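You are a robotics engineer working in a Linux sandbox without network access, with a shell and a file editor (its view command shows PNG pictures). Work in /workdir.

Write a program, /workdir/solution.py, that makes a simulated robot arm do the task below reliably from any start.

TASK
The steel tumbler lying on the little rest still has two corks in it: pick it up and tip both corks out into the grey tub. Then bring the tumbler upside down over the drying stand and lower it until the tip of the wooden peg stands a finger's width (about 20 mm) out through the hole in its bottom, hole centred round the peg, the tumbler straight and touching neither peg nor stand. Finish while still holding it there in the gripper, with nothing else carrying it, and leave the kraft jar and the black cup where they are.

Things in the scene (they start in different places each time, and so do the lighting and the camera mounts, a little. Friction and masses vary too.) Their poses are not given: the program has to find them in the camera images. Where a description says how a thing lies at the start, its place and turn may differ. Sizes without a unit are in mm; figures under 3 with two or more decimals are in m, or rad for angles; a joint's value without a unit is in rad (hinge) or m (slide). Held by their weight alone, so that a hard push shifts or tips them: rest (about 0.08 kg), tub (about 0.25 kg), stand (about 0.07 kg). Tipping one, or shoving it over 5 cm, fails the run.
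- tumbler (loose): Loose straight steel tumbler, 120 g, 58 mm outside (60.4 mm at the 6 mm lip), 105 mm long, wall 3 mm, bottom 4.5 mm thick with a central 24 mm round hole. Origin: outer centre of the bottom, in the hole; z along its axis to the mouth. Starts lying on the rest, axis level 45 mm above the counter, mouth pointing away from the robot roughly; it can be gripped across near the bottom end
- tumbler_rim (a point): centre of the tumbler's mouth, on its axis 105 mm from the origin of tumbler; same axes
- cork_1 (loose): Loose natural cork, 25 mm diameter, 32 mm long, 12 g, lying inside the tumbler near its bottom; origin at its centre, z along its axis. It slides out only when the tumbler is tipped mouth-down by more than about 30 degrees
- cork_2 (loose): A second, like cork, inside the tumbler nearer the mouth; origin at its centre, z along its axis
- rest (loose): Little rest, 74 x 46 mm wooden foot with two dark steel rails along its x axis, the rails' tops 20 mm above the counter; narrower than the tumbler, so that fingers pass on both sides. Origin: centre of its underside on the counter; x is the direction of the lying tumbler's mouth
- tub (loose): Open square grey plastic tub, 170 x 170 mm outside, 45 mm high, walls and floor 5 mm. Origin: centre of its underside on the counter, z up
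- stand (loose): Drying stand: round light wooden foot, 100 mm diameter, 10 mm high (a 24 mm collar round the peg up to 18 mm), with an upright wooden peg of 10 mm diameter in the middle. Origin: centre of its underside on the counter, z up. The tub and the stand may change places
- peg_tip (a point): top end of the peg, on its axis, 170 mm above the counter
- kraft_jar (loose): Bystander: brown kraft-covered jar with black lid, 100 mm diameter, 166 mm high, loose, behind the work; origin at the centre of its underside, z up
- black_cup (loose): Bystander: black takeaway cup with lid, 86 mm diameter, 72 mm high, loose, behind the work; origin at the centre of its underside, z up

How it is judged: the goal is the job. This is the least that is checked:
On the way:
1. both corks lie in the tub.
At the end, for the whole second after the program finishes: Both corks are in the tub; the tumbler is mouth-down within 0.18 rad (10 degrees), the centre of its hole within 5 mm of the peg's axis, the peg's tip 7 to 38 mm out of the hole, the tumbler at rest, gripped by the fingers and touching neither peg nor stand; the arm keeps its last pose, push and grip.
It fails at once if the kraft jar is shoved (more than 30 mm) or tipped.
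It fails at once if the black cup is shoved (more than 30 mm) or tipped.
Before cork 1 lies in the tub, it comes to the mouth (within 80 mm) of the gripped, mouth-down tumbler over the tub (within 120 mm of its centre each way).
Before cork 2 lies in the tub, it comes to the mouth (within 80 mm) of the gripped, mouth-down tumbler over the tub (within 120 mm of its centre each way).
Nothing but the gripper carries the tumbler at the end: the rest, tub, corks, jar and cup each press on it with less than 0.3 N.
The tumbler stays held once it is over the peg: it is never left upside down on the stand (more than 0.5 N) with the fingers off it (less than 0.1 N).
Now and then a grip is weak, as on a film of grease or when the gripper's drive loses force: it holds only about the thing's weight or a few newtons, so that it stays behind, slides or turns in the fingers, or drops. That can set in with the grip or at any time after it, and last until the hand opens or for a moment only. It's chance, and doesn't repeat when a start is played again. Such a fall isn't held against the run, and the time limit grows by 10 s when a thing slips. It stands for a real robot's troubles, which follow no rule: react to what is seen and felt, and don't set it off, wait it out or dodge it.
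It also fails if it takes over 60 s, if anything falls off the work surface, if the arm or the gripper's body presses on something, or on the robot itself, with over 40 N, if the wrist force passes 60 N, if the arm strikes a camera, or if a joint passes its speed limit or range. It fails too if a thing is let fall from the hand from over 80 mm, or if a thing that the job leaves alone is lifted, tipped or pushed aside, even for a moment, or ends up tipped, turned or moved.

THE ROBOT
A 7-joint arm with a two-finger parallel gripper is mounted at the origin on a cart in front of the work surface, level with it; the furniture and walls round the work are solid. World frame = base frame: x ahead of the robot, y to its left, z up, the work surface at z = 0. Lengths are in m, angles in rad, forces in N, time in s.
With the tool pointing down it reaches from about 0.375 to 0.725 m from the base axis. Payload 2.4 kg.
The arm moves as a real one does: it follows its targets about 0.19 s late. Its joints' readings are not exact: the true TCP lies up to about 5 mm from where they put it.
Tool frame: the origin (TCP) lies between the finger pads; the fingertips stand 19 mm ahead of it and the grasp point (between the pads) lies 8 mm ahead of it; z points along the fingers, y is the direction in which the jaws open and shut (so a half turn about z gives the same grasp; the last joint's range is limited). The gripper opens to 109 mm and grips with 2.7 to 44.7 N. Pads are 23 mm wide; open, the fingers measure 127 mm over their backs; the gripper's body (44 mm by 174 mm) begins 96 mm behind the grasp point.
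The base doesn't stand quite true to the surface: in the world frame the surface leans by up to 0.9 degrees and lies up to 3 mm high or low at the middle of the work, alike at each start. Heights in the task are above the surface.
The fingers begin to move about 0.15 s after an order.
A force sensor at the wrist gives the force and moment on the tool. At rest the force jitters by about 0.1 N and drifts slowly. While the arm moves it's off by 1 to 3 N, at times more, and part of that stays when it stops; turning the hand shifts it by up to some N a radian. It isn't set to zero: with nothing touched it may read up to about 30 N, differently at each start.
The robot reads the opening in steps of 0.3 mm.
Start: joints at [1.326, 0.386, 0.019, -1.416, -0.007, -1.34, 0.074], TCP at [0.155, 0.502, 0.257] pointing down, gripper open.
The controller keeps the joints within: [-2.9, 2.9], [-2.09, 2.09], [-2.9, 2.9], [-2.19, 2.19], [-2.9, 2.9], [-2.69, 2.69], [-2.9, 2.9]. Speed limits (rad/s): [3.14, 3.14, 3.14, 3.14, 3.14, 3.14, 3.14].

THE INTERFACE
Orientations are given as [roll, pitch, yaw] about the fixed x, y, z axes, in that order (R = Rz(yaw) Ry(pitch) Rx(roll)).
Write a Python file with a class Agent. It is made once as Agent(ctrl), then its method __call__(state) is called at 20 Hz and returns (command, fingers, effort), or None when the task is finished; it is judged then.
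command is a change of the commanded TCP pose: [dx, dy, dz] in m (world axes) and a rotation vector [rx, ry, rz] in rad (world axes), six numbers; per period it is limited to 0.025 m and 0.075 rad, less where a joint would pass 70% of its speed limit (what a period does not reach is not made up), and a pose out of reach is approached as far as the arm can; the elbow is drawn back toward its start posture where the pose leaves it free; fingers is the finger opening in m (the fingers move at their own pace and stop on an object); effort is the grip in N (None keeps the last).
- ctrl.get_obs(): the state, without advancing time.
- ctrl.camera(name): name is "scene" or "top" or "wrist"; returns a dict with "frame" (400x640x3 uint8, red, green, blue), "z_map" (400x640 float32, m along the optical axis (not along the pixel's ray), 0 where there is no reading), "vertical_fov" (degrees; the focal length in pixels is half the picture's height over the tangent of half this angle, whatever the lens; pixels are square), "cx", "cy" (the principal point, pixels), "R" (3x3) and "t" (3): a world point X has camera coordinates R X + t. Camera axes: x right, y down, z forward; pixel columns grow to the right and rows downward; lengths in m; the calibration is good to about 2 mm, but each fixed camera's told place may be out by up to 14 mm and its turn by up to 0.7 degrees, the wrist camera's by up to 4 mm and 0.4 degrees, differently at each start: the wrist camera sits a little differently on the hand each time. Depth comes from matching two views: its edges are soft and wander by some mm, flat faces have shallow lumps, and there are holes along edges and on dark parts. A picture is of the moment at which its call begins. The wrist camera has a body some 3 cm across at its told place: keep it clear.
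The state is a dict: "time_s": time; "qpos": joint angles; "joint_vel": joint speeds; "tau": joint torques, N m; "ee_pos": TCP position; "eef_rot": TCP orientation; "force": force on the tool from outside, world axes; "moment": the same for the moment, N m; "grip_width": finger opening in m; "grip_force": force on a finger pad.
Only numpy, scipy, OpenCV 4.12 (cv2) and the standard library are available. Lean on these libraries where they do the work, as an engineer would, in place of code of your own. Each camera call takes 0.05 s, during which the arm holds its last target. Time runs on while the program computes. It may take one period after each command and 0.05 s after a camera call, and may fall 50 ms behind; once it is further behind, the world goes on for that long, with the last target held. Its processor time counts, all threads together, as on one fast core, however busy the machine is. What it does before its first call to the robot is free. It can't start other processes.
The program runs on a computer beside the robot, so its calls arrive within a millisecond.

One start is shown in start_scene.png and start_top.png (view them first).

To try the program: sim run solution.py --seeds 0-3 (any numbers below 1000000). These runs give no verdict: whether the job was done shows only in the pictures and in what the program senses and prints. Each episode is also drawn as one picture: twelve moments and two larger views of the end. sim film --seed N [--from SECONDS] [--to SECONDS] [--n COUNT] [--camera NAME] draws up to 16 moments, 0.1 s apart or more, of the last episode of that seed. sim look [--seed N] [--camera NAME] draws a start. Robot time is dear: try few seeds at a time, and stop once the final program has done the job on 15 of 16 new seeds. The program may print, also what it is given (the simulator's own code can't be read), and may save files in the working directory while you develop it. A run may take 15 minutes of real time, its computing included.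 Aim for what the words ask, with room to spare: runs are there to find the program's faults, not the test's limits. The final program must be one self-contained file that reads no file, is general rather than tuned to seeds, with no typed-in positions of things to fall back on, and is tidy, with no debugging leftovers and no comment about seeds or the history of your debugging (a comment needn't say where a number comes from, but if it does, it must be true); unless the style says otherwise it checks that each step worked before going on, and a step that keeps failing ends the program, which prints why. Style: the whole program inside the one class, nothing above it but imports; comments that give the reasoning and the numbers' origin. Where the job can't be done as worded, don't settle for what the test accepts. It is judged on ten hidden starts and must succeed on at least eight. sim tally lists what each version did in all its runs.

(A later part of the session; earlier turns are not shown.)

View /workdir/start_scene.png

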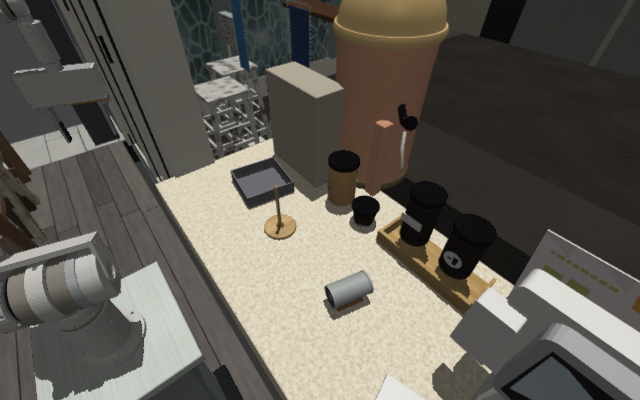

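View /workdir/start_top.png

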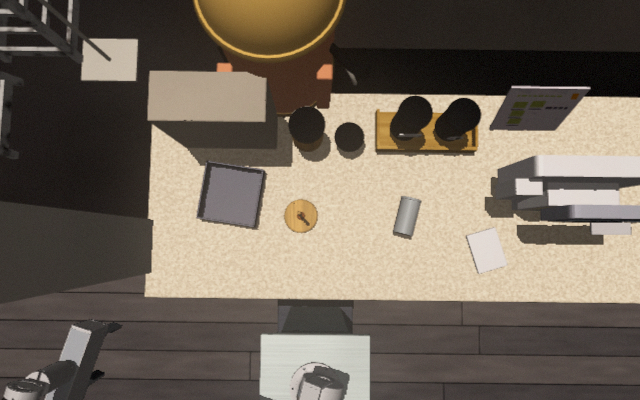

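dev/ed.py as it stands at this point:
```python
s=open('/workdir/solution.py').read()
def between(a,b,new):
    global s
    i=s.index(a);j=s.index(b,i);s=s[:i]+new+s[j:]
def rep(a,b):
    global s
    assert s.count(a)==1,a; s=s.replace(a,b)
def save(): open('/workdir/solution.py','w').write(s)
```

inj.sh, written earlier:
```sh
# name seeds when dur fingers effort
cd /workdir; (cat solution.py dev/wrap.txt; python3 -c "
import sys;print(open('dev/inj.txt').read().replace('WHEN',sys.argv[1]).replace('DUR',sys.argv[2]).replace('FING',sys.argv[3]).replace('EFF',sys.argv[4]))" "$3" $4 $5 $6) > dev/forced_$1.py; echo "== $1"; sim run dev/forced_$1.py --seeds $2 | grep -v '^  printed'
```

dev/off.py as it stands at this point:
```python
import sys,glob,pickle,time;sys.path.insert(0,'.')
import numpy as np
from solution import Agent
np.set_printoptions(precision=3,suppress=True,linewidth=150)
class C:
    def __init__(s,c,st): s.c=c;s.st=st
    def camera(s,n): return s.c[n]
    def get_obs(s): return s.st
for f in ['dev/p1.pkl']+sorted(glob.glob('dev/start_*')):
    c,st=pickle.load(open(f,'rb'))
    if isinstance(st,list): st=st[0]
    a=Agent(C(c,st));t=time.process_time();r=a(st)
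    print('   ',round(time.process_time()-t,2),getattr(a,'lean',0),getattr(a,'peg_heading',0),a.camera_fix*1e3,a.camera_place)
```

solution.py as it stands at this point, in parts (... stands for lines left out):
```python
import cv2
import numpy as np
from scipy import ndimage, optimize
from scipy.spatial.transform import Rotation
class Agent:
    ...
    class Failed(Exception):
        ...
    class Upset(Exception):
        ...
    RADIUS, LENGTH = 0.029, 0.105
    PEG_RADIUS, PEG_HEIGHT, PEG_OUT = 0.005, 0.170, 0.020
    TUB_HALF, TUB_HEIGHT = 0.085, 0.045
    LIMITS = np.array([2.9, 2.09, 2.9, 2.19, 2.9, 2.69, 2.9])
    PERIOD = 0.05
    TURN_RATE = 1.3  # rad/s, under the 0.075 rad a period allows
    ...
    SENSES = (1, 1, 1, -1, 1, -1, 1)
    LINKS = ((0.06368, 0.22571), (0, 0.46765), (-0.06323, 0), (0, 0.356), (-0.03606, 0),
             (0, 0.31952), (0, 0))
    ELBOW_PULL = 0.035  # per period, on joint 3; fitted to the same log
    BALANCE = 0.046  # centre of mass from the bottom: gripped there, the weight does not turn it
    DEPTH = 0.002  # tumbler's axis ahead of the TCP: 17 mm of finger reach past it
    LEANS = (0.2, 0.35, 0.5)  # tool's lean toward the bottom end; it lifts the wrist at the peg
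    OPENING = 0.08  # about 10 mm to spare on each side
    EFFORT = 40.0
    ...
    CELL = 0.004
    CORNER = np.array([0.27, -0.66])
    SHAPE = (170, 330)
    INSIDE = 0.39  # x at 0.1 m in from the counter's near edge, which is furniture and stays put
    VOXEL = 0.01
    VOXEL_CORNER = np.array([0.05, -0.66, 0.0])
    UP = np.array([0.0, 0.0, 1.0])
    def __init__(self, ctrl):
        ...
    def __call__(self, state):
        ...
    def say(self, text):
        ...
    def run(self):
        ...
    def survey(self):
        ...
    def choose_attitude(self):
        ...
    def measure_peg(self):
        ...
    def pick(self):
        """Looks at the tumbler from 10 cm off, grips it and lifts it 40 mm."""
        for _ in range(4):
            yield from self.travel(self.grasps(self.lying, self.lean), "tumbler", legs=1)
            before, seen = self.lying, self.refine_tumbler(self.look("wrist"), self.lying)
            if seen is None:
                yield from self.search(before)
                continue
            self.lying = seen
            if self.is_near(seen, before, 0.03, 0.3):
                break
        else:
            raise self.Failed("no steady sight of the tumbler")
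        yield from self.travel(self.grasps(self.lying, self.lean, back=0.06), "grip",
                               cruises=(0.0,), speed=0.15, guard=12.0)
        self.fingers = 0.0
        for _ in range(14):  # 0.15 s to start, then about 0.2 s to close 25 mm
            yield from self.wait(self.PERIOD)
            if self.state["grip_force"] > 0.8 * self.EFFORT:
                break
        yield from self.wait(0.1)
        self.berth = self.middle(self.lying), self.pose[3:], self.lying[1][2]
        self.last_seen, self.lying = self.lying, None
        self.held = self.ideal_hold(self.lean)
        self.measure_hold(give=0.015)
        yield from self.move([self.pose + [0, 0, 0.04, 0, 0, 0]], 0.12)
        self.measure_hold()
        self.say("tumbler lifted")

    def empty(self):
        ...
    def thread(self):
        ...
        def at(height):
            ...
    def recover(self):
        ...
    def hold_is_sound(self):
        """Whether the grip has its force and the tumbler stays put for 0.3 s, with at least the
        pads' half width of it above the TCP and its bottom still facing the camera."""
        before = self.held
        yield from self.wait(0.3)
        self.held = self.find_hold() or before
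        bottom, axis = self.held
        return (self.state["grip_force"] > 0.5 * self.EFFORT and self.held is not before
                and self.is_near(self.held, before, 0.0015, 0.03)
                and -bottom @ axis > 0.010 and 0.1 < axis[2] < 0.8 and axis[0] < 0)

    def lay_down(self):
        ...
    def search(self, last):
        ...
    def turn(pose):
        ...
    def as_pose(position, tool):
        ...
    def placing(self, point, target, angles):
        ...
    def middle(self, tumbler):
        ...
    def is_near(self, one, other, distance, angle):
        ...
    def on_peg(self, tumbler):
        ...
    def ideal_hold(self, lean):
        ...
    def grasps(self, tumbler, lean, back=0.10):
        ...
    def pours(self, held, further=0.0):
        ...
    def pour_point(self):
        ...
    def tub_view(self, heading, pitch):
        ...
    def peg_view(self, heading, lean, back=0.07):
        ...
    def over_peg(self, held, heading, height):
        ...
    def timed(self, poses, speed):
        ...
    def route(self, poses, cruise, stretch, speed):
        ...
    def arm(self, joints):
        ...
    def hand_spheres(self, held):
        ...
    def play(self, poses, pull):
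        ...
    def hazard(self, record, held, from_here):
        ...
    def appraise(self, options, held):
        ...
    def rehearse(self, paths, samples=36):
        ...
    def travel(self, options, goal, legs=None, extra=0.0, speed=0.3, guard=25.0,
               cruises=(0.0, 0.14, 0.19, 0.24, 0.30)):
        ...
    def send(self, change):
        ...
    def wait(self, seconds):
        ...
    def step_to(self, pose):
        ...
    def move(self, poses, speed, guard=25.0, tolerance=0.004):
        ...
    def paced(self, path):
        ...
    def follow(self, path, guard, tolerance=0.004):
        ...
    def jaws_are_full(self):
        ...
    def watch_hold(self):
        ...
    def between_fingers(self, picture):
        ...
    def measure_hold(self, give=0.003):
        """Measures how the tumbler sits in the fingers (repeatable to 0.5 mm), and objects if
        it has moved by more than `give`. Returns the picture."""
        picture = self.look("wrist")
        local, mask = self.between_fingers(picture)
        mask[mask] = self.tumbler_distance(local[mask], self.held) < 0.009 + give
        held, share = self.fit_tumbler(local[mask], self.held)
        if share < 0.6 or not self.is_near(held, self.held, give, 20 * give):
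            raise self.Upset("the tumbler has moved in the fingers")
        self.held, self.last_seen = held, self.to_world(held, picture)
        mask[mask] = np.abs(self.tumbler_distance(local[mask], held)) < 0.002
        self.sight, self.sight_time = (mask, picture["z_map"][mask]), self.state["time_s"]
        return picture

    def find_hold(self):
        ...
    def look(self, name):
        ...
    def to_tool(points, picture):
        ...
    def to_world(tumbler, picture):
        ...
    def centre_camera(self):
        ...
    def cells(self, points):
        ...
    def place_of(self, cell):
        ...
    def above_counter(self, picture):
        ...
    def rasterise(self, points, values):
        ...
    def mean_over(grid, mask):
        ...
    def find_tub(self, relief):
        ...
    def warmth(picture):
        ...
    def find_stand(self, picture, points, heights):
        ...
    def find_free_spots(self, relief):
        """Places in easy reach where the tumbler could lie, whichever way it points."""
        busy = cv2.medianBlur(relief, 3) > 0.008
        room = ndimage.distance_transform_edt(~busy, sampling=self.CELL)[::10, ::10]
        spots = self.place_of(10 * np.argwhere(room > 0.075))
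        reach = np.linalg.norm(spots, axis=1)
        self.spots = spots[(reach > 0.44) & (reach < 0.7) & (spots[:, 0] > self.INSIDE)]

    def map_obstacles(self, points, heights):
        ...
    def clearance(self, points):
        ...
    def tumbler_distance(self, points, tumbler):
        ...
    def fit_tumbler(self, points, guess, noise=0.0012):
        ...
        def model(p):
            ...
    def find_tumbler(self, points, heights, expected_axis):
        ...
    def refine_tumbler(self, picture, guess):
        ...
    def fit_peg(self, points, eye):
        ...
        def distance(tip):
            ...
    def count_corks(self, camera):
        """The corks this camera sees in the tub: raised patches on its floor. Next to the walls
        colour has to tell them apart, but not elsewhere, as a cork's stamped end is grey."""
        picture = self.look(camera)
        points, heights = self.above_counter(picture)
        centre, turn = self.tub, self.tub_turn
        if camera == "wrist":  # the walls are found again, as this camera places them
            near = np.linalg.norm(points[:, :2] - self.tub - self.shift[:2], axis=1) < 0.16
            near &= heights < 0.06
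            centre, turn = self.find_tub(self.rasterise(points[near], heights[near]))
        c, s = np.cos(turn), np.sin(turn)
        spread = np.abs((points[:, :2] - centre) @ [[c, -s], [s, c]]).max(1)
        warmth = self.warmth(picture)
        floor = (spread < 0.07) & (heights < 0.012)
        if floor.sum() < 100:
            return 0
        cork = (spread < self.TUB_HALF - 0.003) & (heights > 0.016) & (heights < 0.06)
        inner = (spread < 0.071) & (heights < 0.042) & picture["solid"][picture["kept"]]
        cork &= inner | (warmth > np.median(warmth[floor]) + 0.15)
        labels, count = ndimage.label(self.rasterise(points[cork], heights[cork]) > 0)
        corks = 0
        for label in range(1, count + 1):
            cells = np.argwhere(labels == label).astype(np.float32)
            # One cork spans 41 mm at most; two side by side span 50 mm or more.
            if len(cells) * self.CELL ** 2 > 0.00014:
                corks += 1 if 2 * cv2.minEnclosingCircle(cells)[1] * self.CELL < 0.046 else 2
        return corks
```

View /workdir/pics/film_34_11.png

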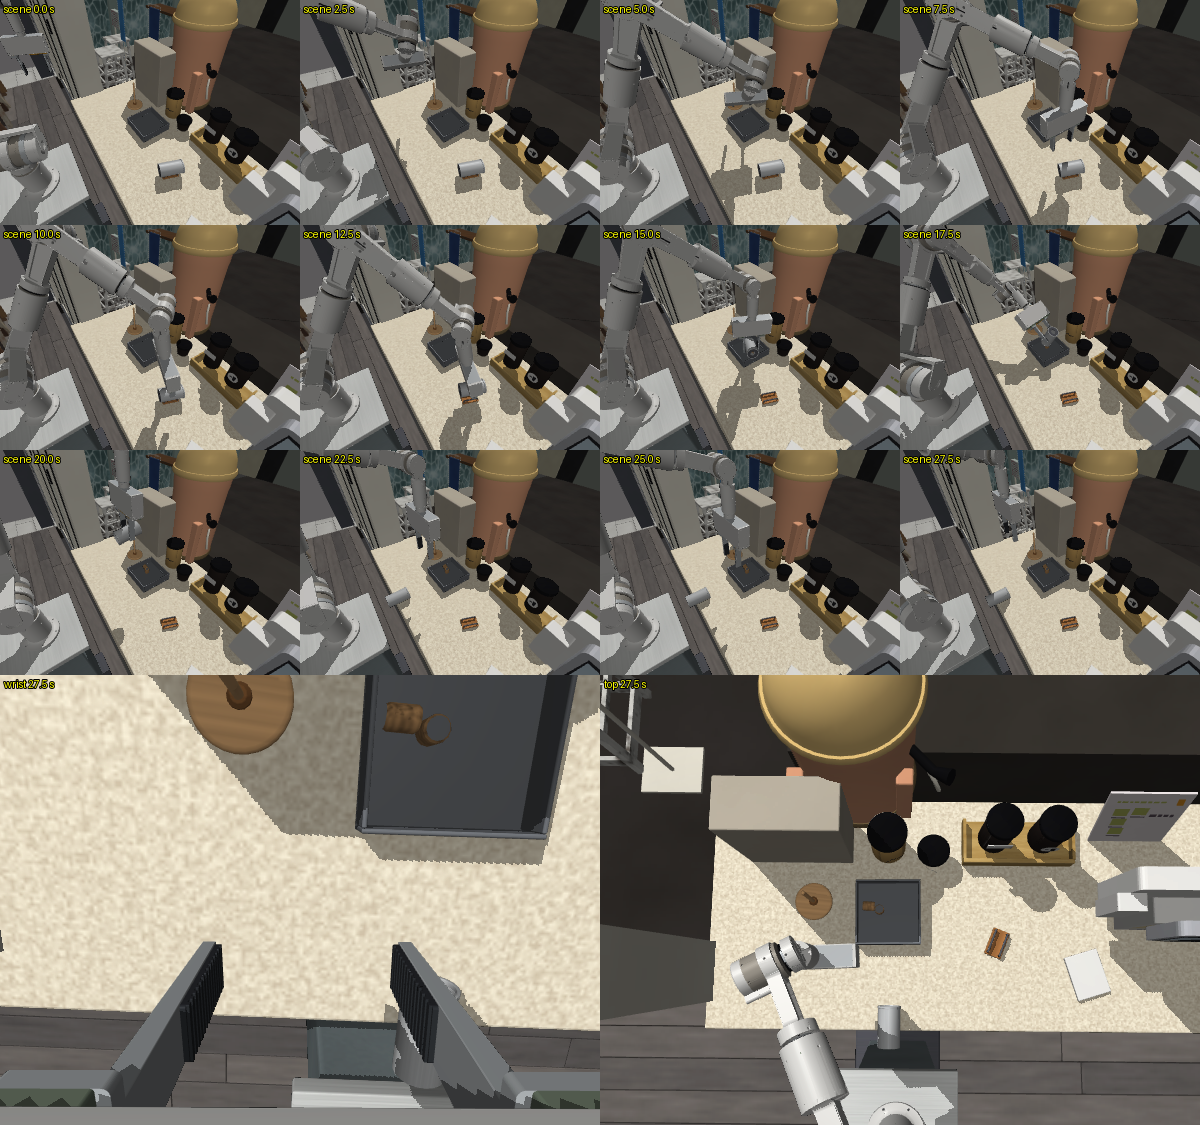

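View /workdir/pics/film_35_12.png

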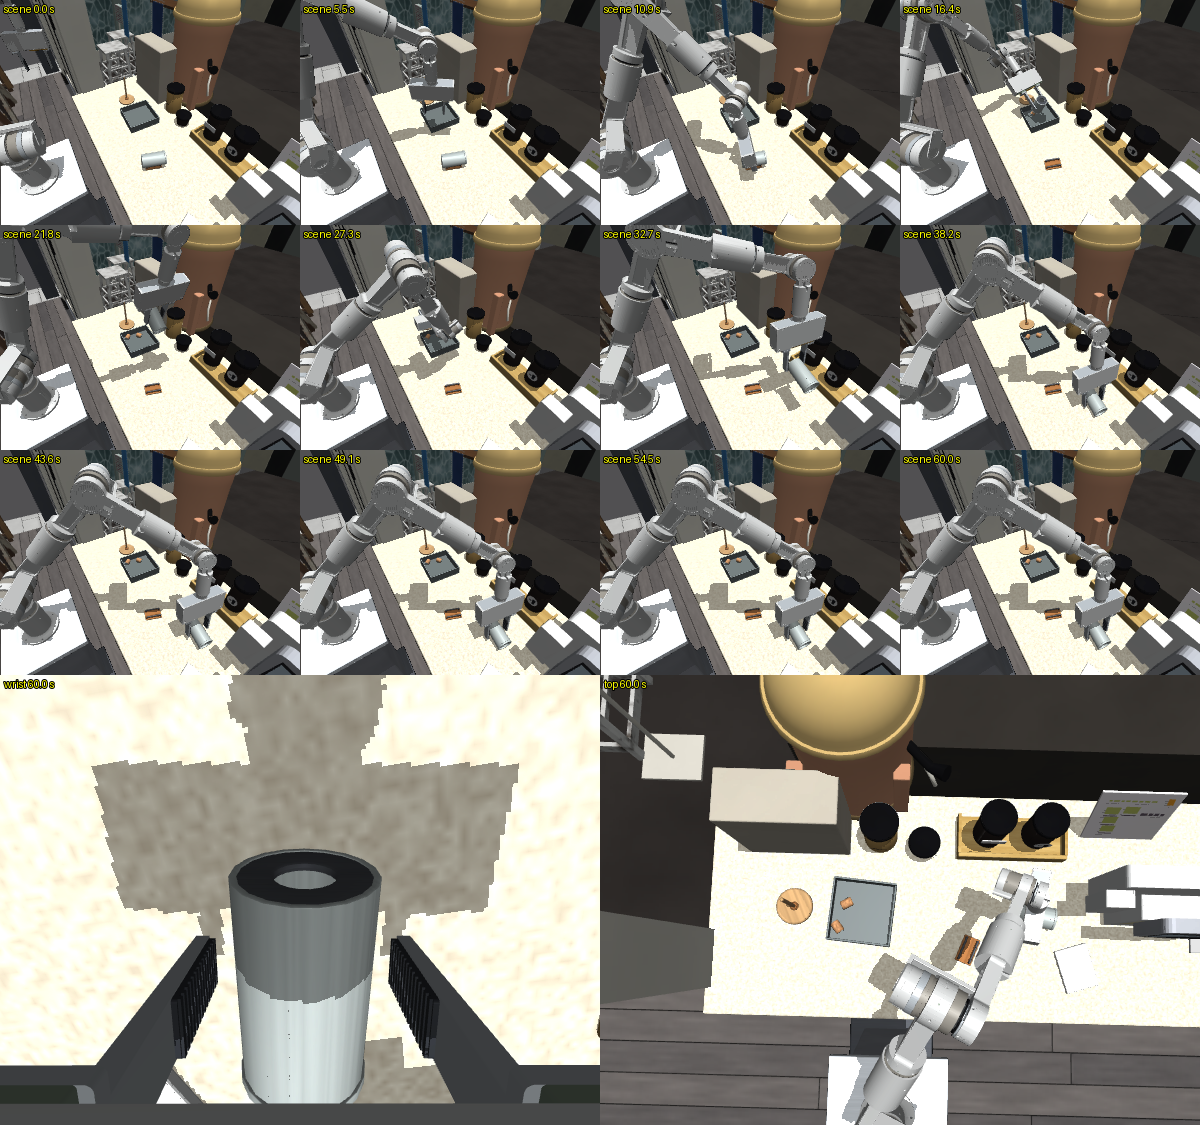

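```bash
cd /workdir/dev; python3 - <<'E'
from ed import *
rep('''        self.last_seen, self.lying = self.lying, None
        self.held = self.ideal_hold(self.lean)
        self.measure_hold(give=0.015)''','''        into_tool = self.turn(self.pose).inv()
        self.held = into_tool.apply(self.lying[0] - self.pose[:3]), into_tool.apply(self.lying[1])
        self.last_seen, self.lying = self.lying, None
        self.measure_hold(give=0.01)  # the closing fingers may have nudged it''')
rep("self.held) < 0.009 + give","self.held) < 0.01")
rep('''with at least the
        pads' half width of it above the TCP''','''with at least half
        the pads' width on it''')
rep("-bottom @ axis > 0.010","-bottom @ axis > 0.002")
rep('''        busy = cv2.medianBlur(relief, 3) > 0.008
''','''        busy = cv2.medianBlur(relief, 5) > 0.013  # above the top camera's lumps
''')
rep('''        reach = np.linalg.norm(spots, axis=1)
''','''        spots = spots[np.linalg.norm(spots - self.stand, axis=1) > 0.125]
        reach = np.linalg.norm(spots, axis=1)
''')
rep('''        inner = (spread < 0.071) & (heights < 0.042) & picture["solid"][picture["kept"]]
''','''        inner = (spread < 0.071) & (heights < 0.042) & picture["solid"][picture["kept"]]
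        inner &= camera == "wrist"  # the top camera's depth is too coarse to go by alone
''')
save()
E
cd ..; python3 - <<'E'
import sys,glob,pickle;sys.path.insert(0,'.')
import numpy as np,cv2
from solution import Agent
class C:
    def __init__(s,c,st): s.c=c;s.st=st
    def camera(s,n): return s.c[n]
    def get_obs(s): return s.st
ims=[]
for f in sorted(glob.glob('dev/start_*'))[:9]:
    c,st=pickle.load(open(f,'rb'));a=Agent(C(c,st));a.state=st;a.say=lambda t:0;a.centre_camera();a.survey()
    r=a.rasterise(*a.above_counter(a.look('top')));im=cv2.applyColorMap(np.clip(r/.03*255,0,255).astype('u1'),cv2.COLORMAP_TURBO)
    for p in a.cells(a.spots): cv2.circle(im,(int(p[1]),int(p[0])),1,(255,255,255),-1)
    ims.append(im[::-1,::-1])
cv2.imwrite('dev/v.png',np.vstack([np.hstack(ims[i:i+3]) for i in (0,3,6)]))
E
bash dev/inj.sh droppeg 12 "s.emptied and s.pose[5]>1 and s.pose[2]<.125" 0.4 0.07 40 > dev/o1 &
bash dev/inj.sh droppeg2 3 "s.emptied and s.pose[5]>1 and s.pose[2]<.19" 0.4 0.07 40 > dev/o2 &
bash dev/inj.sh droptub 5 "s.pose[3]>-2.3 and s.pose[1]>-.06 and s.pose[2]<.11" 0.4 0.07 40 > dev/o3 &
bash dev/inj.sh droppour 2 "s.pose[5]>.75" 0.4 0.07 40 > dev/o4; wait; cat dev/o[1-4]
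```

View /workdir/dev/v.png

```text
== droppeg
seed 12: ran (46.78 s, 1.02 s of it while the program computed)
  peaks (forces smoothed over 0.04 s; joint_speed as a share of its limit): {'wrist_N': 2.45, 'joint_speed': 0.59}
    [  0.0 s] tumbler [ 0.39  -0.178  0.045], tub [0.536 0.094], stand [0.552 0.282]
       0.0-4.0 peg cost 8.6 ok 10/20 [ 0.54   0.214  0.184  1.4   -0.     1.371] [-0.21  0.76  0.04 -1.78  1.44 -1.39 -2.53]
    [  4.0 s] peg tip at [0.5446 0.2691 0.1775]
       4.0-9.5 tumbler cost 5.3 ok 38/160 [ 0.408 -0.2    0.152 -3.493 -0.    -0.186] [ 0.2   0.48 -0.81 -1.83  0.51 -0.85  2.65]
       9.5-10.9 grip cost 1.7 ok 4/8 [ 0.437 -0.203  0.052 -3.515  0.    -0.211] [-0.02  0.58 -0.5  -1.93  0.54 -0.55  2.65]
    [ 12.5 s] tumbler lifted
       12.5-15.0 tub cost 9.9 ok 48/160 [ 0.5    0.022  0.107 -2.026 -0.     0.004] [ 0.16  0.49 -0.06 -1.72  0.03 -0.94  2.11]
       16.9-21.2 view of the tub cost 3.5 ok 145/160 [ 0.517 -0.099  0.303  1.5   -0.     0.25 ] [-0.54  0.36  0.4  -1.32  0.11 -1.5  -1.66]
    [ 21.2 s] 2 corks seen in the tub
       21.2-23.4 peg cost 8.4 ok 20/20 [5.440e-01 2.650e-01 2.610e-01 1.400e+00 1.000e-03 1.374e+00] [-0.45  0.6   0.54 -1.83  1.34 -1.1  -2.32]
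       INJECT at 26.3667 [0.54 0.27 0.12 1.4  0.   1.37]
    [ 26.6 s] the grip has lost its force
       29.1-32.5 counter cost 29.2 ok 159/160 [ 0.512 -0.06   0.082  1.4   -0.    -0.204] [ 0.1   0.56 -0.04 -1.72 -0.22 -0.92 -1.2 ]
       34.2-35.4 tumbler cost 1.0 ok 60/60 [ 0.509 -0.085  0.145  1.414  0.    -0.191] [ 0.07  0.48 -0.07 -1.65 -0.18 -1.05 -1.32]
       35.4-36.8 grip cost 1.1 ok 3/3 [ 0.511 -0.105  0.037  1.427  0.    -0.198] [ 0.04  0.64 -0.09 -1.76 -0.2  -0.78 -1.31]
    [ 38.4 s] tumbler lifted
       38.4-41.4 peg cost 8.5 ok 20/20 [0.544 0.265 0.261 1.4   0.002 1.371] [-0.34  0.59  0.37 -1.81  1.39 -1.18 -2.33]
    [ 44.5 s] peg 11.1 mm out, 0.4 mm off centre, tumbler 0.5 degrees off upright
    [ 45.4 s] peg 19.2 mm out, 0.3 mm off centre, tumbler 0.4 degrees off upright
    [ 45.4 s] done
    dev/log_347986308.pkl end 45.425
seed 12 drawn, picture: /workdir/pics/film_38_12.png
1 run
== droppeg2
seed 3: ran (37.58 s, 1.08 s of it while the program computed)
  peaks (forces smoothed over 0.04 s; joint_speed as a share of its limit): {'wrist_N': 3.25, 'joint_speed': 0.59}
    [  0.0 s] tumbler [ 0.482 -0.39   0.045], tub [0.5   0.082], stand [0.528 0.302]
       0.0-3.9 peg cost 6.7 ok 5/20 [ 0.517  0.237  0.194  1.4   -0.     1.221] [-0.1   0.63 -0.01 -1.84  1.4  -1.27 -2.43]
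    [  3.9 s] peg tip at [0.5253 0.3128 0.176 ]
       3.9-9.2 tumbler cost 5.8 ok 62/100 [ 0.485 -0.36   0.146 -2.828  0.175 -0.346] [-0.41  0.57 -0.44 -1.59  0.64 -0.81  1.65]
       9.2-10.7 grip cost 1.9 ok 4/5 [ 0.528 -0.362  0.052 -2.859  0.175 -0.365] [-0.54  0.68 -0.16 -1.64  0.57 -0.56  1.72]
    [ 12.3 s] tumbler lifted
       12.3-15.0 tub cost 3.9 ok 148/160 [ 0.48   0.03   0.106 -1.837 -0.    -0.143] [-0.05  0.41  0.13 -1.84  0.11 -0.86  1.83]
       16.9-19.5 view of the tub cost 3.3 ok 147/160 [ 0.391  0.091  0.338  0.    -0.     0.   ] [ 0.16  0.07  0.18 -1.59 -0.02 -1.48  0.34]
    [ 19.5 s] 2 corks seen in the tub
       19.5-23.0 peg cost 9.7 ok 20/20 [ 5.250e-01  3.080e-01  2.600e-01  1.400e+00 -1.000e-03  1.226e+00] [-0.2   0.49  0.33 -1.83  1.35 -1.05 -2.21]
       INJECT at 23.8833 [ 0.52  0.31  0.19  1.4  -0.    1.23]
    [ 24.1 s] the grip has lost its force
    [ 24.7 s] the tumbler has left the fingers
       25.2-27.4 search cost 1.9 ok 64/64 [ 0.519  0.267  0.26   1.4    0.    -0.   ] [ 0.49  0.5   0.07 -1.21 -0.03 -1.42 -0.84]
    [ 27.4 s] tumbler found at [0.515 0.297 0.068]
       27.4-29.8 peg cost 1.8 ok 20/20 [ 0.514  0.248  0.2    1.4   -0.     1.221] [-0.25  0.59  0.22 -1.88  1.34 -1.14 -2.39]
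    [ 29.8 s] peg tip at [0.5196 0.3    0.1761]
       29.8-31.2 tumbler cost 2.3 ok 60/160 [ 0.515  0.201  0.109  1.571 -0.003  1.231] [-0.34  0.84  0.26 -1.73  1.13 -1.23 -2.49]
       31.2-32.5 grip cost 2.2 ok 3/8 [ 0.515  0.295  0.075  1.571 -0.013  1.223] [-0.23  0.89  0.35 -1.77  1.24 -1.04 -2.55]
    [ 34.1 s] tumbler lifted
    [ 34.9 s] peg 13.0 mm out, 0.2 mm off centre, tumbler 0.4 degrees off upright
    [ 36.2 s] peg 19.3 mm out, 0.7 mm off centre, tumbler 0.4 degrees off upright
    [ 36.2 s] done
    dev/log_682308253.pkl end 36.1833
seed 3 drawn, picture: /workdir/pics/film_41_3.png
1 run
== droptub
seed 5: ran (25.41 s, 1.06 s of it while the program computed)
  peaks (forces smoothed over 0.04 s; joint_speed as a share of its limit): {'wrist_N': 2.11, 'joint_speed': 0.58}
    [  0.0 s] tumbler [ 0.482 -0.227  0.044], tub [0.528 0.022], stand [0.548 0.23 ]
       0.0-3.9 peg cost 7.1 ok 18/20 [ 0.55   0.161  0.184  1.6   -0.     1.371] [-0.3   0.85  0.1  -1.52  1.19 -1.56 -2.39]
    [  3.9 s] peg tip at [0.5436 0.2333 0.1774]
       3.9-9.2 tumbler cost 5.2 ok 57/160 [ 0.505 -0.229  0.151 -3.322  0.    -0.184] [ 0.01  0.6  -0.63 -1.56  0.51 -0.96  2.54]
       9.2-10.7 grip cost 1.1 ok 6/8 [ 0.53  -0.229  0.049 -3.313 -0.    -0.213] [-0.16  0.67 -0.33 -1.68  0.42 -0.66  2.6 ]
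    [ 12.3 s] tumbler lifted
       INJECT at 14.0167 [ 0.49 -0.03  0.11 -2.16  0.    0.  ]
    [ 14.2 s] the grip has lost its force
    [ 15.0 s] the tumbler has left the fingers
       15.4-16.3 tumbler cost 14.7 ok 96/100 [ 0.5    0.008  0.159 -2.173 -0.     0.239] [ 0.2   0.52 -0.01 -1.54 -0.17 -1.26  2.42]
       16.3-17.7 tumbler cost 17.5 ok 40/60 [ 0.498 -0.027  0.137 -2.07  -0.175 -0.211] [-0.21  0.48  0.1  -1.62  0.23 -1.14  1.86]
       17.7-20.8 tumbler cost 12.9 ok 60/60 [ 0.524  0.019  0.136  1.071  0.175 -0.192] [-0.16  0.6   0.48 -1.47 -0.28 -1.4  -0.72]
       20.8-24.1 tumbler cost 15.5 ok 60/60 [ 0.503 -0.022  0.136 -2.065 -0.175 -0.213] [-0.01  0.55 -0.2  -1.55  0.39 -1.18  1.72]
    [ 24.1 s] giving up: no steady sight of the tumbler
    dev/log_452571787.pkl end 24.0583
seed 5 drawn, picture: /workdir/pics/film_40_5.png
1 run
== droppour
seed 2: ran (46.42 s, 1.32 s of it while the program computed)
  peaks (forces smoothed over 0.04 s; joint_speed as a share of its limit): {'wrist_N': 3.13, 'joint_speed': 0.59}
    [  0.0 s] tumbler [ 0.456 -0.267  0.045], tub [0.52  0.342], stand [0.56  0.042]
       0.0-4.8 peg cost 3.7 ok 20/20 [ 0.536 -0.019  0.194  1.2    0.     1.221] [-0.69  0.68  0.16 -1.71  1.12 -1.38 -2.36]
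    [  4.8 s] peg tip at [0.547  0.0396 0.1723]
       4.8-9.7 tumbler cost 4.7 ok 80/160 [ 0.456 -0.269  0.143 -3.085  0.    -0.334] [-0.26  0.48 -0.47 -1.75  0.62 -0.8   2.02]
       9.7-11.2 grip cost 1.0 ok 5/8 [ 0.495 -0.264  0.052 -3.14  -0.    -0.362] [-0.42  0.58 -0.18 -1.83  0.63 -0.51  2.06]
    [ 12.8 s] tumbler lifted
       12.8-19.9 tub cost 11.1 ok 71/160 [ 0.554  0.353  0.101  0.582  0.    -0.149] [ 0.48  0.85  0.31 -1.05 -0.22 -1.42  0.18]
       INJECT at 21.1167 [ 0.51  0.32  0.13 -0.1   0.    0.77]
    [ 21.3 s] the grip has lost its force
    [ 22.1 s] the tumbler has left the fingers
       22.5-24.2 search cost 1.5 ok 64/64 [ 0.378  0.279  0.26  -0.118  0.    -0.   ] [ 0.95  0.34 -0.33 -1.52  0.11 -1.3   0.73]
    [ 24.2 s] tumbler found at [0.472 0.33  0.058]
       24.2-26.8 tumbler cost 17.2 ok 19/160 [ 0.378  0.347  0.1   -0.175 -0.009  1.219] [ 2.07  1.47 -1.13 -2.07 -0.29 -0.19  2.04]
       26.8-28.1 grip cost 10.1 ok 1/8 [ 0.471  0.332  0.066 -0.175  0.011  1.229] [ 1.85  1.63 -1.18 -2.01 -0.14  0.03  1.94]
    [ 29.7 s] tumbler lifted
       29.7-32.6 tub cost 12.4 ok 143/160 [ 0.555  0.355  0.099  0.582 -0.    -0.15 ] [ 0.57  0.87  0.12 -1.   -0.08 -1.42  0.09]
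       34.9-38.8 view of the tub cost 3.7 ok 155/160 [ 0.492  0.097  0.245  1.5   -0.     0.5  ] [-0.16  0.32  0.14 -1.61  0.49 -1.23 -1.69]
    [ 38.8 s] 2 corks seen in the tub
       38.8-40.6 peg cost 7.7 ok 20/20 [ 0.546  0.038  0.259  1.2   -0.     1.221] [-0.63  0.53  0.22 -1.74  1.17 -1.34 -2.22]
    [ 44.2 s] peg 12.1 mm out, 0.2 mm off centre, tumbler 0.2 degrees off upright
    [ 45.1 s] peg 19.7 mm out, 0.8 mm off centre, tumbler 0.1 degrees off upright
    [ 45.1 s] done
    dev/log_636076325.pkl end 45.0667
seed 2 drawn, picture: /workdir/pics/film_39_2.png
1 run
```

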